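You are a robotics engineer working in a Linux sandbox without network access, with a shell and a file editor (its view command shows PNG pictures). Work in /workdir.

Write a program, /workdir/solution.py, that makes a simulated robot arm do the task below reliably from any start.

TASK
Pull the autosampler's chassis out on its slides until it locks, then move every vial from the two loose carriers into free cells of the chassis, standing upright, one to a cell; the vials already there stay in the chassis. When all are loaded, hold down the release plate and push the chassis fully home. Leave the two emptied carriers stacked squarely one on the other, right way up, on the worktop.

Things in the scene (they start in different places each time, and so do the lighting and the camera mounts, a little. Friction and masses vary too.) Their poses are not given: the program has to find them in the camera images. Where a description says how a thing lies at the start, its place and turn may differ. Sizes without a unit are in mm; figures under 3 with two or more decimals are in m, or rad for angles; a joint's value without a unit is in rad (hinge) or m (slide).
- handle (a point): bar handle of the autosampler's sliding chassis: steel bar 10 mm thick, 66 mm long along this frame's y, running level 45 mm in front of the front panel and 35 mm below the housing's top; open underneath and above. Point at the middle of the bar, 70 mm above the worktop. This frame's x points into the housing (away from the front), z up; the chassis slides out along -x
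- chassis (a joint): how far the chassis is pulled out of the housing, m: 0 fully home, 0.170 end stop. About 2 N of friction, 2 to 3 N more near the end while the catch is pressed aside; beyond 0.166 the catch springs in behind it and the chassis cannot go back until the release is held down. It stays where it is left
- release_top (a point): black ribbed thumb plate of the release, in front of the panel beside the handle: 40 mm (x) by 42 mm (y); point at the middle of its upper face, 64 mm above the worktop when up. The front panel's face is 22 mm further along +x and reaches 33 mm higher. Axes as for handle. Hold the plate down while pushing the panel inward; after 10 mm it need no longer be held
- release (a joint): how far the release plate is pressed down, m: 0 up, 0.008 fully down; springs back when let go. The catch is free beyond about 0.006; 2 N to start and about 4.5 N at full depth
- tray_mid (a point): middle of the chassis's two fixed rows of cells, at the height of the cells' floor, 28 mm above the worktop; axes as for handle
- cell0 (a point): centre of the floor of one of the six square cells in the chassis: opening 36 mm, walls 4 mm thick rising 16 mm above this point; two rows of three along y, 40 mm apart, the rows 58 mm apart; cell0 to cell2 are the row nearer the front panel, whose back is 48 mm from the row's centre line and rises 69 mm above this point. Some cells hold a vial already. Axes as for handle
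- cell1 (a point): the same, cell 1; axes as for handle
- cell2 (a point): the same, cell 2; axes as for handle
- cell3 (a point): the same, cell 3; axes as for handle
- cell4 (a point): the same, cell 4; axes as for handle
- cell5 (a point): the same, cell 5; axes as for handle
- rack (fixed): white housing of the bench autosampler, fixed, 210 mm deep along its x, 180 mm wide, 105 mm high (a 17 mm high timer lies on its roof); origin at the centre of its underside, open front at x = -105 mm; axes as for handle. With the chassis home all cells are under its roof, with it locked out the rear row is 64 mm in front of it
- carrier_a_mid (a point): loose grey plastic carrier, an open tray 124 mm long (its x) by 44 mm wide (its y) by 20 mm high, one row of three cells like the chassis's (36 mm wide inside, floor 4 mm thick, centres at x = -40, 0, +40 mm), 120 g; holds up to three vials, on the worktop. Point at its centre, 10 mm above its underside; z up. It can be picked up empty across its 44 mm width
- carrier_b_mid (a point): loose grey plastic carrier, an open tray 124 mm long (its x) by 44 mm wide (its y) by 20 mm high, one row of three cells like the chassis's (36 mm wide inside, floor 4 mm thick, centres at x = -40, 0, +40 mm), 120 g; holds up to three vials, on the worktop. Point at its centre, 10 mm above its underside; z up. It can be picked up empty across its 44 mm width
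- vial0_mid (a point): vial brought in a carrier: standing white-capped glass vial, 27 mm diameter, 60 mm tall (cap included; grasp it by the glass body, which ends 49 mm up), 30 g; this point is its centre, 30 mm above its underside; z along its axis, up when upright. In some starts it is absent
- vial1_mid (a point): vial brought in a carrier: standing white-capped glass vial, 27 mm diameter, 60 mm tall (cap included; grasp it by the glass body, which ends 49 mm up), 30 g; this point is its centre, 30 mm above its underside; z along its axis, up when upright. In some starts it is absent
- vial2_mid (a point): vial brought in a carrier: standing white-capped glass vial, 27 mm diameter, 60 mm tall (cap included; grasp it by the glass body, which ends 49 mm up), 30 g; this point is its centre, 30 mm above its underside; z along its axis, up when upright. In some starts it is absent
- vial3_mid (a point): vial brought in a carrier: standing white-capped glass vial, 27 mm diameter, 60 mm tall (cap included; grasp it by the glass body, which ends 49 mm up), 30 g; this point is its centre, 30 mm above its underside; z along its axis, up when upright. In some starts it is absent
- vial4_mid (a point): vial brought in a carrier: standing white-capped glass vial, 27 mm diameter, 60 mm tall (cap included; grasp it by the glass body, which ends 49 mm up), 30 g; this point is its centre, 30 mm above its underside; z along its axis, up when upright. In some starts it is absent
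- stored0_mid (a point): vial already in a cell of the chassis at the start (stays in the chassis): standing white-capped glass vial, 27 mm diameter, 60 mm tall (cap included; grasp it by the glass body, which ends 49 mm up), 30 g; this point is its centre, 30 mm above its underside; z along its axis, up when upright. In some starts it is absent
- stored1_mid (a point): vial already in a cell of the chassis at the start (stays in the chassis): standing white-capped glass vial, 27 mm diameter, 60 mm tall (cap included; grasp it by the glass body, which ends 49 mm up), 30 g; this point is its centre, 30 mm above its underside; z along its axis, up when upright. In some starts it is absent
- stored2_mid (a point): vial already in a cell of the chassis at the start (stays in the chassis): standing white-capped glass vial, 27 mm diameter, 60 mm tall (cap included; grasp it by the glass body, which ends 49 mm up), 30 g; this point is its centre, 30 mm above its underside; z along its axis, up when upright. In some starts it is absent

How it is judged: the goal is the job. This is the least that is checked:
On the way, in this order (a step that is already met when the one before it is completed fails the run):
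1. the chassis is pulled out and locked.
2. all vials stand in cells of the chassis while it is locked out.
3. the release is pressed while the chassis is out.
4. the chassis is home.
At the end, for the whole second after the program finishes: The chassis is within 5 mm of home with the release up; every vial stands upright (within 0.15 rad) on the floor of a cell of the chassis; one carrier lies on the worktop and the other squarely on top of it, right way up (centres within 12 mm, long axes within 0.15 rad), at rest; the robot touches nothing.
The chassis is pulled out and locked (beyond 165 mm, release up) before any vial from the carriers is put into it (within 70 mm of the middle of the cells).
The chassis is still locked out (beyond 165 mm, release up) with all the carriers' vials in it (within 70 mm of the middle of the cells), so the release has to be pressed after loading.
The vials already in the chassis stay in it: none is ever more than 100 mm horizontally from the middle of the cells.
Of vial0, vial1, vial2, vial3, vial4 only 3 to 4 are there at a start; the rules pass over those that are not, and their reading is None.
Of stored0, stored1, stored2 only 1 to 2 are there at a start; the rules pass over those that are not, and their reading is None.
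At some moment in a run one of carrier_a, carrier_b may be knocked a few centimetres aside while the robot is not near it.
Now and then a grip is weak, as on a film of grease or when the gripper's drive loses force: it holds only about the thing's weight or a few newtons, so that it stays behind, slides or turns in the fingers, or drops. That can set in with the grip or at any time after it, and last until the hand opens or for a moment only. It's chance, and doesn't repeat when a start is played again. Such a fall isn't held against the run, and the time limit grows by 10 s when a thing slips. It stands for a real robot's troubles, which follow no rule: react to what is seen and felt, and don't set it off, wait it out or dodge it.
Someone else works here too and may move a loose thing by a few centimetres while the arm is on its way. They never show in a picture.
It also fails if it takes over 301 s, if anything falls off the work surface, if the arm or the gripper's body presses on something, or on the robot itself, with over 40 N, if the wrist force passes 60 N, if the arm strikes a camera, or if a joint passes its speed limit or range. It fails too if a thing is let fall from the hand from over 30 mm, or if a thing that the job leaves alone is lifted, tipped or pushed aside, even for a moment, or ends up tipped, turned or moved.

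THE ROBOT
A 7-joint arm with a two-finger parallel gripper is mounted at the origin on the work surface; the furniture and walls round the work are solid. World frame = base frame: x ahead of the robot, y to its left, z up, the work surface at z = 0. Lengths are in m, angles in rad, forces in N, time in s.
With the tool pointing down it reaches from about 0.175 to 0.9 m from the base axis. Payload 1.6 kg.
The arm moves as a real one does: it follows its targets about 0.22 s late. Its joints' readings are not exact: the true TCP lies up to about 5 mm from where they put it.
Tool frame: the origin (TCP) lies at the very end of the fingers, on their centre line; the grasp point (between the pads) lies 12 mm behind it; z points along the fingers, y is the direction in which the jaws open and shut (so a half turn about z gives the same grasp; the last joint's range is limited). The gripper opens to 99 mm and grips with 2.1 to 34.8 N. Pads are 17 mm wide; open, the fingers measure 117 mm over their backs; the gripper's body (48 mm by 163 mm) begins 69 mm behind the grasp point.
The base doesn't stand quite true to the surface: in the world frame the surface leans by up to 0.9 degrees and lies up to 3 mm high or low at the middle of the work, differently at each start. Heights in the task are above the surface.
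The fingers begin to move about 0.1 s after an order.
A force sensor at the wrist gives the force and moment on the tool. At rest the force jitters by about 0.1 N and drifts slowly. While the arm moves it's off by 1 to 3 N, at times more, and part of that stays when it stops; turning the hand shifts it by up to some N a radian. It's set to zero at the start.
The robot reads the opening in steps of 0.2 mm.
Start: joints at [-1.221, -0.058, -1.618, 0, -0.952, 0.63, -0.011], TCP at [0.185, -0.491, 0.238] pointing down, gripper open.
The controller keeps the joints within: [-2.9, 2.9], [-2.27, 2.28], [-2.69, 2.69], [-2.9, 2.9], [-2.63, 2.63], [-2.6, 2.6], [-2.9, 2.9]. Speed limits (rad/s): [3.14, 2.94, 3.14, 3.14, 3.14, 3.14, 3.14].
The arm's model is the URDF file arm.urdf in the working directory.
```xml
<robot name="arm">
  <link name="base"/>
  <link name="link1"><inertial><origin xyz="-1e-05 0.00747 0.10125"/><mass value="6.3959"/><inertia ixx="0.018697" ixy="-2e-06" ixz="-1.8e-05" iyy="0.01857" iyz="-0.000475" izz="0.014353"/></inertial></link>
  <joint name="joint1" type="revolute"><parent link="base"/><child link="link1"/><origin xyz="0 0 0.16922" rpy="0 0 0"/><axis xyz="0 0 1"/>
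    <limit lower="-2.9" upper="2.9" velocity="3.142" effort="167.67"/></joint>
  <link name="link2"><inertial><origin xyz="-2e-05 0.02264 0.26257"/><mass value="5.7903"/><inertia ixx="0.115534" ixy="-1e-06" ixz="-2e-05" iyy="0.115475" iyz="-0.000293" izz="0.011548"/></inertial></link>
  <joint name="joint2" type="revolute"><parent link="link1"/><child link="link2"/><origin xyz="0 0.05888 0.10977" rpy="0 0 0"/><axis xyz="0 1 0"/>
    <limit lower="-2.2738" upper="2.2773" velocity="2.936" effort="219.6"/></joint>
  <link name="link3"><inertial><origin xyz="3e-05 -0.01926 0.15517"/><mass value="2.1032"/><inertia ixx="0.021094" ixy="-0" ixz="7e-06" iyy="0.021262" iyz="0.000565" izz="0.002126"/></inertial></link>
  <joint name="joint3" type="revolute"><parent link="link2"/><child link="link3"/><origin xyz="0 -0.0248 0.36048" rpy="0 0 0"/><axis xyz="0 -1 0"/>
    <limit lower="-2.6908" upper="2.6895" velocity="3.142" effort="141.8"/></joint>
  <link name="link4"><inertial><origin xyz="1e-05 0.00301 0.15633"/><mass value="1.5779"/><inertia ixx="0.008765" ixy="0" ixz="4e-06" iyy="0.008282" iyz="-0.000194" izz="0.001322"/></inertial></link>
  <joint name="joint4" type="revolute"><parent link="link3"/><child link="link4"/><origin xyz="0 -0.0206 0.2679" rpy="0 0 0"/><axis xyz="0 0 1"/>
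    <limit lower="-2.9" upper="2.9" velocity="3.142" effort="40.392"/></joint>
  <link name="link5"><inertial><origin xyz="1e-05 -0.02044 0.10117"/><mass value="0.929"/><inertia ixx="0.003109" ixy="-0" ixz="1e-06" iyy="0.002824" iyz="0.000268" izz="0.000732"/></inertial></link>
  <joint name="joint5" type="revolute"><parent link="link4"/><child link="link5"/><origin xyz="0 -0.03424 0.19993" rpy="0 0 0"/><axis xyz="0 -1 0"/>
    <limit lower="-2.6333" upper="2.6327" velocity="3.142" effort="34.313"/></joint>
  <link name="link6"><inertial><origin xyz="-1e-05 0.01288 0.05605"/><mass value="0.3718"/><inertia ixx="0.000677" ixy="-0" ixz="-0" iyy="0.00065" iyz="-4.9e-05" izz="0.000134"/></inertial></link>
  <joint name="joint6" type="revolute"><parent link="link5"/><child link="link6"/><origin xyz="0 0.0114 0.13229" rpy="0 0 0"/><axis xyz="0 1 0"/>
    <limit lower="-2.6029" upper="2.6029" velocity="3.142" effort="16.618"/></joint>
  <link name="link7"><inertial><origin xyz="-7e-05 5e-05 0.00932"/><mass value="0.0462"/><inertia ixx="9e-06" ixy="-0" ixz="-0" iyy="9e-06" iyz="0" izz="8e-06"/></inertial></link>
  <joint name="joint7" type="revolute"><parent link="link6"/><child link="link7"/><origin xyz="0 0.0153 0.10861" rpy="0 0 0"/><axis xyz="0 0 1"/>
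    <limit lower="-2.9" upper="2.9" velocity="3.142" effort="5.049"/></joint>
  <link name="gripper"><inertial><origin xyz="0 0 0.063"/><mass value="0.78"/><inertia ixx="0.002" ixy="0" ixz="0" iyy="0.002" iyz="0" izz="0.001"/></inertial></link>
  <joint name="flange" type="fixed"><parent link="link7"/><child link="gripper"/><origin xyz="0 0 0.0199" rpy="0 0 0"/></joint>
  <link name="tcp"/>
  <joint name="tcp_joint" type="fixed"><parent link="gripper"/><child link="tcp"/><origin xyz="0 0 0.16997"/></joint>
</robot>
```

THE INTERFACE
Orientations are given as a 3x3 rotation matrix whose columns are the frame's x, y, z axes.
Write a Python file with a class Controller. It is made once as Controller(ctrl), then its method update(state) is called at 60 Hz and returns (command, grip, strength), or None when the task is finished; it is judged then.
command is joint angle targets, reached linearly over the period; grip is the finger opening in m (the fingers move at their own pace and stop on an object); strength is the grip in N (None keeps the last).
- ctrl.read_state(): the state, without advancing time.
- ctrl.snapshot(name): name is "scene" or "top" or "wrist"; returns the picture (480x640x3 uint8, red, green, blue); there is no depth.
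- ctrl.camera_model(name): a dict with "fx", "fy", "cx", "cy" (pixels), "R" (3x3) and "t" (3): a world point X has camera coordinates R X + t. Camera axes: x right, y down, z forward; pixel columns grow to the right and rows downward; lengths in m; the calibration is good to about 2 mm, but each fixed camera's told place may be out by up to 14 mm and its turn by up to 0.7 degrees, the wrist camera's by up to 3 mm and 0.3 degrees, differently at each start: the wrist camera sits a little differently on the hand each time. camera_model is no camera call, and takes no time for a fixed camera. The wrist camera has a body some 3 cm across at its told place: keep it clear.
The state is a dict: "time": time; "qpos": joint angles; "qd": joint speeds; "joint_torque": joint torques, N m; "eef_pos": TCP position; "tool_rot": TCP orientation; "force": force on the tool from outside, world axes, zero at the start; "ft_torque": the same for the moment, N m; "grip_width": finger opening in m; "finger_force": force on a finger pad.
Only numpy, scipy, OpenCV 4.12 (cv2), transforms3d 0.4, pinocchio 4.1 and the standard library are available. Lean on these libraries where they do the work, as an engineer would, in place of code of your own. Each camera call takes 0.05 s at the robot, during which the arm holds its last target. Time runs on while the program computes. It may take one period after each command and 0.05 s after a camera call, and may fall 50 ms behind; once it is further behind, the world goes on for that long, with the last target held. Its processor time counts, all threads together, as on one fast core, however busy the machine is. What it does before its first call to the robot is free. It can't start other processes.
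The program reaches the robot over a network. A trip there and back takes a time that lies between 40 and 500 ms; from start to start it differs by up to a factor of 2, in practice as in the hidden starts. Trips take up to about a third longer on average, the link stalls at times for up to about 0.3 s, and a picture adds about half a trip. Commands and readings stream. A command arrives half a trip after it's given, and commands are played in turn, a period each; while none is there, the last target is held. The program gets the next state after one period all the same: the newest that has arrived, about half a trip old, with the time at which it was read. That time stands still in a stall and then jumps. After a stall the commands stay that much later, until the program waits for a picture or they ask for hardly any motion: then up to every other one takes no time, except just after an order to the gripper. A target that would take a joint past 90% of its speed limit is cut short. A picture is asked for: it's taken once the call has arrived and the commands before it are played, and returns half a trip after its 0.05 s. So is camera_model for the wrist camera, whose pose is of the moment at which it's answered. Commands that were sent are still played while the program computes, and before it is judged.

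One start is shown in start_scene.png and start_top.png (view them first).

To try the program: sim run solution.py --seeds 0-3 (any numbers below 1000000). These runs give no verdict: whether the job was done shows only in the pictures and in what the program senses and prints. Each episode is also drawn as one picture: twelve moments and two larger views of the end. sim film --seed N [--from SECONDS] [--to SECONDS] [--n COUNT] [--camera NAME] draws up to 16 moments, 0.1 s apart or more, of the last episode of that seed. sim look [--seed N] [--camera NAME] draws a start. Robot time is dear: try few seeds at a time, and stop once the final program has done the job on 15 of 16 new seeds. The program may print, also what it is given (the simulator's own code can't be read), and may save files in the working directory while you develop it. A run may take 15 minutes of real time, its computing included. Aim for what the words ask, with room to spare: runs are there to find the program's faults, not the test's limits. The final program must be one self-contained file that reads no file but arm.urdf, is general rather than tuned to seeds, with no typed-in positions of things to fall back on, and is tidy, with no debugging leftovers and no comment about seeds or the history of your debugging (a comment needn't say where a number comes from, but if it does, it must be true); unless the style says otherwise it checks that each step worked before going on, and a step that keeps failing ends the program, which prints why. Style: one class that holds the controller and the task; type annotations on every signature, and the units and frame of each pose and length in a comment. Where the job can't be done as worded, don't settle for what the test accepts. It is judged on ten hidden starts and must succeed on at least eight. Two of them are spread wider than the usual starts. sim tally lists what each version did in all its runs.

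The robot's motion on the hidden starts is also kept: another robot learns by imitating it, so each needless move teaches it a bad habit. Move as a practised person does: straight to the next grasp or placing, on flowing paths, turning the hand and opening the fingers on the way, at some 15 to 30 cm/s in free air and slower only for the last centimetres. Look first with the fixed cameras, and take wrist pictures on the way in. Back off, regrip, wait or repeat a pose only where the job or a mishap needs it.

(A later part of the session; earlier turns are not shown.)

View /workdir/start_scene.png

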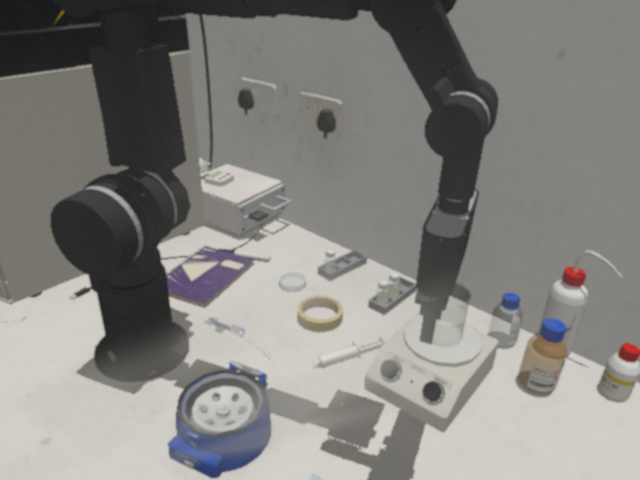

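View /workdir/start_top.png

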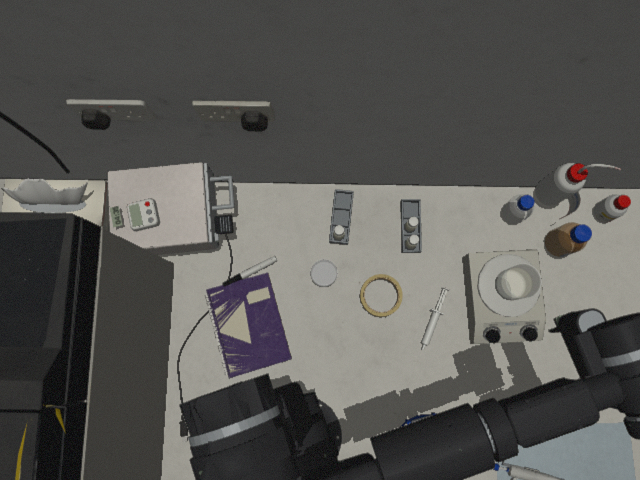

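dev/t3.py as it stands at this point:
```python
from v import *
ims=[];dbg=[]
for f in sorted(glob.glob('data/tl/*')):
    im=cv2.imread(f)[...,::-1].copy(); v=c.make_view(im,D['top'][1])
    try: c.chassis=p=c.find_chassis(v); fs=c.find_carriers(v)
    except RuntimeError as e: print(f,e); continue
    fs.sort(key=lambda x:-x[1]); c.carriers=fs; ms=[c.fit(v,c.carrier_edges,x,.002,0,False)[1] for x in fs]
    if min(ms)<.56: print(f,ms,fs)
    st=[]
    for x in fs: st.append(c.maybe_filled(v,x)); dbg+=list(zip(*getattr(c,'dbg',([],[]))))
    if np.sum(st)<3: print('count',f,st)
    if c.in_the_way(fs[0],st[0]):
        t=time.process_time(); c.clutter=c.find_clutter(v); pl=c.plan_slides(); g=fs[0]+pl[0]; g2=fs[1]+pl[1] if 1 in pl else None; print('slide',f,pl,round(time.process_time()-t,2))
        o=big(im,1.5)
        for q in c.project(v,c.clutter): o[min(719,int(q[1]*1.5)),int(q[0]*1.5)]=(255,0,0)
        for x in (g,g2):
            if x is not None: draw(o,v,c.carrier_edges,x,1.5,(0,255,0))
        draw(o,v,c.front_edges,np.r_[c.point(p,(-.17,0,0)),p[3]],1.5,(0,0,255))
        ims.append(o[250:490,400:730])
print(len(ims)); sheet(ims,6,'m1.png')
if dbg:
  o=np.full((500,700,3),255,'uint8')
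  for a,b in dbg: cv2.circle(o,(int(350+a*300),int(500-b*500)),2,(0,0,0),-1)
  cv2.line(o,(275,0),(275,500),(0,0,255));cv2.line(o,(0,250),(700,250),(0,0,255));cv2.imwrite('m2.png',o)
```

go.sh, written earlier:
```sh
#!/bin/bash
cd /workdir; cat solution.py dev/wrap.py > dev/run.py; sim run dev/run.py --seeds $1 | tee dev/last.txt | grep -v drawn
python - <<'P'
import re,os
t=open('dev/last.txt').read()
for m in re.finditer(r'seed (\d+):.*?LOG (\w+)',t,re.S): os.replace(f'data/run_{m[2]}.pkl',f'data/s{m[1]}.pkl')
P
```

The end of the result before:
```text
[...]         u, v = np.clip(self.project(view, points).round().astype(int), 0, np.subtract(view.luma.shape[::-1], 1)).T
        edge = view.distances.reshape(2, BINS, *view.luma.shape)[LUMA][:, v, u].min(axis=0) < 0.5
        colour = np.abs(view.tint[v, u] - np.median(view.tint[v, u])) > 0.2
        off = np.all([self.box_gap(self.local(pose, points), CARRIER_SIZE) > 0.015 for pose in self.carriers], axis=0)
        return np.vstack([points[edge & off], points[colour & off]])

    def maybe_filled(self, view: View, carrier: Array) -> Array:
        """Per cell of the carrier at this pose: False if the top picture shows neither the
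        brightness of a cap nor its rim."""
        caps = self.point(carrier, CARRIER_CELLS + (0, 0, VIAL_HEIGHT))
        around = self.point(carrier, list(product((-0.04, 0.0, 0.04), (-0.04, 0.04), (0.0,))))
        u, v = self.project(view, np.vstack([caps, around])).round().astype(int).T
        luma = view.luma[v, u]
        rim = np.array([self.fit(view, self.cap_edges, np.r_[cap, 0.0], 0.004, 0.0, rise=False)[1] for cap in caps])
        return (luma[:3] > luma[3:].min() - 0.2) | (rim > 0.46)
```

```bash
cd /workdir && sed -n 745,790p solution.py; cat dev/go.sh dev/wrap.py dev/ed.py dev/rep.py dev/tr.py; sim tally | tail -30
```

```bash
cd /workdir && time python dev/t3.py | tail -30
```

```text

    @staticmethod
    def project(view: View, points: Array) -> Array:
        """Pixels of points (m, world frame)."""
        rays = points @ view.projection[:, :3].T + view.projection[:, 3]
        return rays[..., :2] / rays[..., 2:]

    def wrist_camera(self, tool: pin.SE3) -> dict[str, Any]:
        """The wrist camera's model for the tool at this placement (m)."""
        inverse = (tool * self.mount).inverse()
        return {**self.lens, "R": inverse.rotation.copy(), "t": inverse.translation.copy()}

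    def wrist_view(self) -> View:
        """Take a wrist picture; the fingers are marked as hidden."""
        picture = self.ctrl.snapshot("wrist")
        self.state = self.ctrl.read_state()
        tool = pin.SE3(np.array(self.state["tool_rot"]), np.array(self.state["eef_pos"]))
        view = self.make_view(picture, self.wrist_camera(tool))
        # Boxes round a finger's blade, shank and slide: half width in x, y from the pad, z (m, tool frame).
        for x, y, z in ((0.009, (-0.0015, 0.008), (0.0, -0.044)), (0.013, (0.0, 0.012), (-0.042, -0.079)),
                        (0.0235, (0.0, 0.028), (-0.078, -0.081))):
            for side in (-1, 1):
                box = np.array([(a, side * (self.state["grip_width"] / 2 + b), c) for a in (-x, x) for b in y for c in z])
                self.hide(view, box @ tool.rotation.T + tool.translation)
        view.tcp = tool.translation.copy()
        return view

    def hide(self, view: View, points: Array) -> None:
        """Mark what lies behind the convex hull of points (m, world frame) as hidden."""
        cv2.fillConvexPoly(view.hidden, cv2.convexHull(self.project(view, points).astype(np.int32)), 1)

    def look(self) -> Steps:
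        """Wrist picture at the end of the move under way."""
        yield from self.arrive()
        return self.wrist_view()

    def calibrate_wrist(self) -> None:
        """Find where the wrist camera really sits, from where it sees the open fingers."""
        picture = self.ctrl.snapshot("wrist")
        self.lens = self.ctrl.camera_model("wrist")
        state = self.ctrl.read_state()
        tool = pin.SE3(np.array(state["tool_rot"]), np.array(state["eef_pos"]))
        self.mount = tool.actInv(pin.SE3(np.array(self.lens["R"]), np.array(self.lens["t"])).inverse())
        view = self.make_view(picture, self.wrist_camera(pin.SE3.Identity()))
        edges = self.finger_edges(state["grip_width"])
        offset = np.zeros(3)    # m, tool frame
#!/bin/bash
cd /workdir; cat solution.py dev/wrap.py > dev/run.py; sim run dev/run.py --seeds $1 | tee dev/last.txt | grep -v drawn
python - <<'P'
import re,os
t=open('dev/last.txt').read()
for m in re.finditer(r'seed (\d+):.*?LOG (\w+)',t,re.S): os.replace(f'data/run_{m[2]}.pkl',f'data/s{m[1]}.pkl')
P

import pickle as _pk, sys as _sys, os as _os
np.set_printoptions(precision=4,suppress=True,linewidth=160)
_Base=Controller
class _Spy:
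    def __init__(s,c,o): s.c=c; s.o=o
    def read_state(s): return s.c.read_state()
    def camera_model(s,n):
        m=s.c.camera_model(n); s.o._w(('cam',n,m)); return m
    def snapshot(s,n):
        im=s.c.snapshot(n); s.o._w(('pic',n,im,s.c.read_state(),_sys._getframe(3).f_code.co_name if n=='wrist' else '')); return im
class Controller(_Base):
    def __init__(s,c):
        s._id='%08x'%int.from_bytes(_os.urandom(4)); s._f=open('/workdir/data/run_%s.pkl'%s._id,'wb'); print('LOG',s._id); s._ph=None
        super().__init__(_Spy(c,s))
    def _w(s,x): _pk.dump(x,s._f); s._f.flush()
    def fit(s,view,model,guess,span,swing,rise=True):
        p,m=super().fit(view,model,guess,span,swing,rise)
        s._w(('fit',getattr(model,'__name__','?'),np.array(guess),span,swing,rise,p,m,_sys._getframe(1).f_code.co_name)); return p,m
    def update(s,st):
        r=super().update(st)
        g=s.script; names=[]
        while g is not None and hasattr(g,'gi_code'): names.append(g.gi_code.co_name); g=g.gi_yieldfrom
        s._w(('st',st,s.hand.copy(),s.joints.copy(),s.opening,'/'.join(names[1:])))
        return r
s=open('solution.py').read()
def rep(a,b):
    global s
    assert s.count(a)>=1,a
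    s=s.replace(a,b)
def between(a,b,new):
    global s
    i=s.index(a); j=s.index(b,i) if b else len(s); s=s[:i]+new+s[j:]
def save(): open('solution.py','w').write(s)
from v import *
def load(s):
    f=open(f'data/s{s}.pkl','rb'); L=[]
    try:
        while 1: L.append(pickle.load(f))
    except EOFError: return L
def rep(s,phases=True):
    ph=None; pk=0; ey=0
    for r in load(s):
        if r[0]=='st':
            st=r[1]
            if r[5]!=ph:
                if phases: print('%6.2f %-60s'%(st['time'],r[5]),st['eef_pos'],'w%.4f'%st['grip_width'],'prevpeak %.1f'%pk,st['force'].round(1))
                ph=r[5]; pk=0
            pk=max(pk,np.linalg.norm(st['force']))
        elif r[0]=='pic': print('%6.2f PIC'%r[3]['time'],r[1],r[4])
        elif r[0]=='fit' and not r[8].startswith('find') and (r[1]!='cap_edges' or r[7]>.33 or r[8]!='vial_in'): print('          fit',r[1],r[8],r[6],'d',((r[6]-r[2])*1000).round(1),'%.2f'%r[7])
def pics(s,name='m1.png',sel=None,k=0.75,n=4):
    ims=[];L=load(s); cams={r[1]:r[2] for r in L if r[0]=='cam'}; v=None
    for r in L:
        if r[0]=='pic':
            if r[1]=='wrist' and r[4]=='update':
                D['wrist']=(0,cams['wrist']);F.im=r[2];F.st=r[3];c.calibrate_wrist(); v=None; continue
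            if r[1]=='wrist': F.im=r[2];F.st=r[3];v=c.wrist_view()
            else: v=c.make_view(r[2],cams[r[1]])
            ims.append(big(r[2],k)); cv2.putText(ims[-1],'%d %.1f %s'%(len(ims)-1,r[3]['time'],r[4]),(5,15),0,.5,(0,255,255))
        elif r[0]=='fit' and v is not None and r[7]>.4 and hasattr(c,r[1]): draw(ims[-1],v,getattr(c,r[1]),r[6],k)
    if sel: ims=[ims[i] for i in sel]
    sheet(ims,n,name)
if __name__=='__main__':
    rep(sys.argv[1],len(sys.argv)<3); pics(sys.argv[1])
from rep import *
a,b=float(sys.argv[2]),float(sys.argv[3]); n=int(sys.argv[4])
for r in [r for r in load(sys.argv[1]) if r[0]=='st' and a<r[1]['time']<b][::n]:
    st=r[1];print('%.2f'%st['time'],r[2][:3],st['eef_pos'],st['force'].round(1),'w%.4f f%.1f'%(st['grip_width'],st['finger_force']),r[5])
version 1, dev/dump.py: 2 runs, on seeds 0-1; peak wrist force 0 N, highest fall 0 mm
version 2, dev/e1.py: 1 runs, on seeds 0; peak wrist force 1 N, highest fall 0 mm
version 3, dev/e2.py: 2 runs, on seeds 0; peak wrist force 3 N, highest fall 0 mm
version 4, dev/e3.py: 1 runs, on seeds 0; peak wrist force 60 N, highest fall 0 mm
version 5, dev/e3.py: 1 runs, on seeds 0; peak wrist force 17 N, highest fall 0 mm
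version 6, dev/run.py: 1 runs, on seeds 0; peak wrist force 14 N, highest fall 0 mm
version 7, dev/run.py: 6 runs, on seeds 0-5; peak wrist force 73 N, highest fall 0 mm
version 8, dev/run.py: 6 runs, on seeds 4-5,111,252,260,284; peak wrist force 20 N, highest fall 2 mm
The program as it stands hasn't run.
```

```text
data/tl/look_91.png [0.6721659004688263, 0.5513641238212585] [array([ 0.4278, -0.121 ,  0.    ,  0.0125]), array([ 0.4322, -0.3082,  0.    ,  0.1805])]
slide data/tl/look_97.png {1: array([-0.0008, -0.02  ,  0.    , -0.5886]), 0: array([-0.0023, -0.06  ,  0.    , -0.0888])} 0.06
slide data/tl/look_99.png {0: array([-0.0023, -0.0199,  0.    , -0.3812])} 0.04
slide data/tl/s201.png {0: array([-0.0138, -0.0404,  0.    , -0.5337])} 0.04
slide data/tl/s202.png {0: array([ 0.0003, -0.02  ,  0.    ,  0.    ])} 0.04
slide data/tl/s205.png {0: array([-0.0009, -0.01  ,  0.    ,  0.    ])} 0.04
slide data/tl/s212.png {0: array([ 0.0009, -0.04  ,  0.    , -0.659 ])} 0.05
slide data/tl/s220.png {0: array([-0.012, -0.041,  0.   ,  0.   ])} 0.04
slide data/tl/s231.png {0: array([-0.0002, -0.01  ,  0.    , -0.228 ])} 0.04
slide data/tl/s237.png {0: array([ 0.0009, -0.02  ,  0.    ,  0.    ])} 0.04
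slide data/tl/s247.png {0: array([-0.0003, -0.02  ,  0.    , -0.6391])} 0.04
slide data/tl/s252.png {0: array([-0.0004, -0.03  ,  0.    , -0.7858])} 0.04
slide data/tl/s259.png {0: array([ 0.0012, -0.02  ,  0.    , -0.2022])} 0.03
slide data/tl/s262.png {0: array([ 0.0005, -0.01  ,  0.    , -0.3797])} 0.04
slide data/tl/s268.png {0: array([-0.001 , -0.05  ,  0.    , -0.0661])} 0.04
slide data/tl/s269.png {0: array([ 0.0005, -0.01  ,  0.    ,  0.1099])} 0.03
slide data/tl/s276.png {0: array([ 0.0031, -0.0599,  0.    , -0.2636])} 0.05
slide data/tl/s278.png {1: array([ 0.    ,  0.    ,  0.    , -0.2208]), 0: array([ 0.0157, -0.0498,  0.    , -0.5677])} 0.06
slide data/tl/s282.png {0: array([ 0.0006, -0.05  ,  0.    , -0.1002])} 0.04
slide data/tl/s283.png {0: array([-0.0082, -0.0594,  0.    ,  0.    ])} 0.05
slide data/tl/s284.png {1: array([ 0.0023, -0.0399,  0.    ,  0.    ]), 0: array([-0.0098, -0.0907,  0.    ,  0.    ])} 0.07
data/tl/s291.png [0.6676344871520996, 0.5394816696643829] [array([ 0.4164, -0.122 ,  0.    ,  0.162 ]), array([ 0.448 , -0.2494,  0.    ,  0.0067])]
slide data/tl/s298.png {0: array([-0.014 , -0.0207,  0.    ,  0.2036])} 0.04
slide data/tl/s306.png {0: array([ 0.0006, -0.02  ,  0.    ,  0.    ])} 0.04
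slide data/tl/s309.png {1: array([-0.0002, -0.01  ,  0.    ,  0.    ]), 0: array([-0.0014, -0.07  ,  0.    ,  0.    ])} 0.06
data/tl/s317.png [0.581490159034729, 0.5556270182132721] [array([ 0.4353, -0.1449,  0.    ,  0.3156]), array([ 0.3763, -0.257 ,  0.    , -0.74  ])]
data/tl/s324.png [0.6229625046253204, 0.5473498404026031] [array([ 0.4729, -0.1607,  0.    , -0.0502]), array([ 0.4238, -0.2736,  0.    , -0.3082])]
slide data/tl/s329.png {0: array([ 0.0005, -0.02  ,  0.    , -0.3961])} 0.04
slide data/tl/s336.png {0: array([-0.0014, -0.0099,  0.    , -0.5249])} 0.03
35

real	1m42.620s
user	1m41.830s
sys	0m1.197s
```

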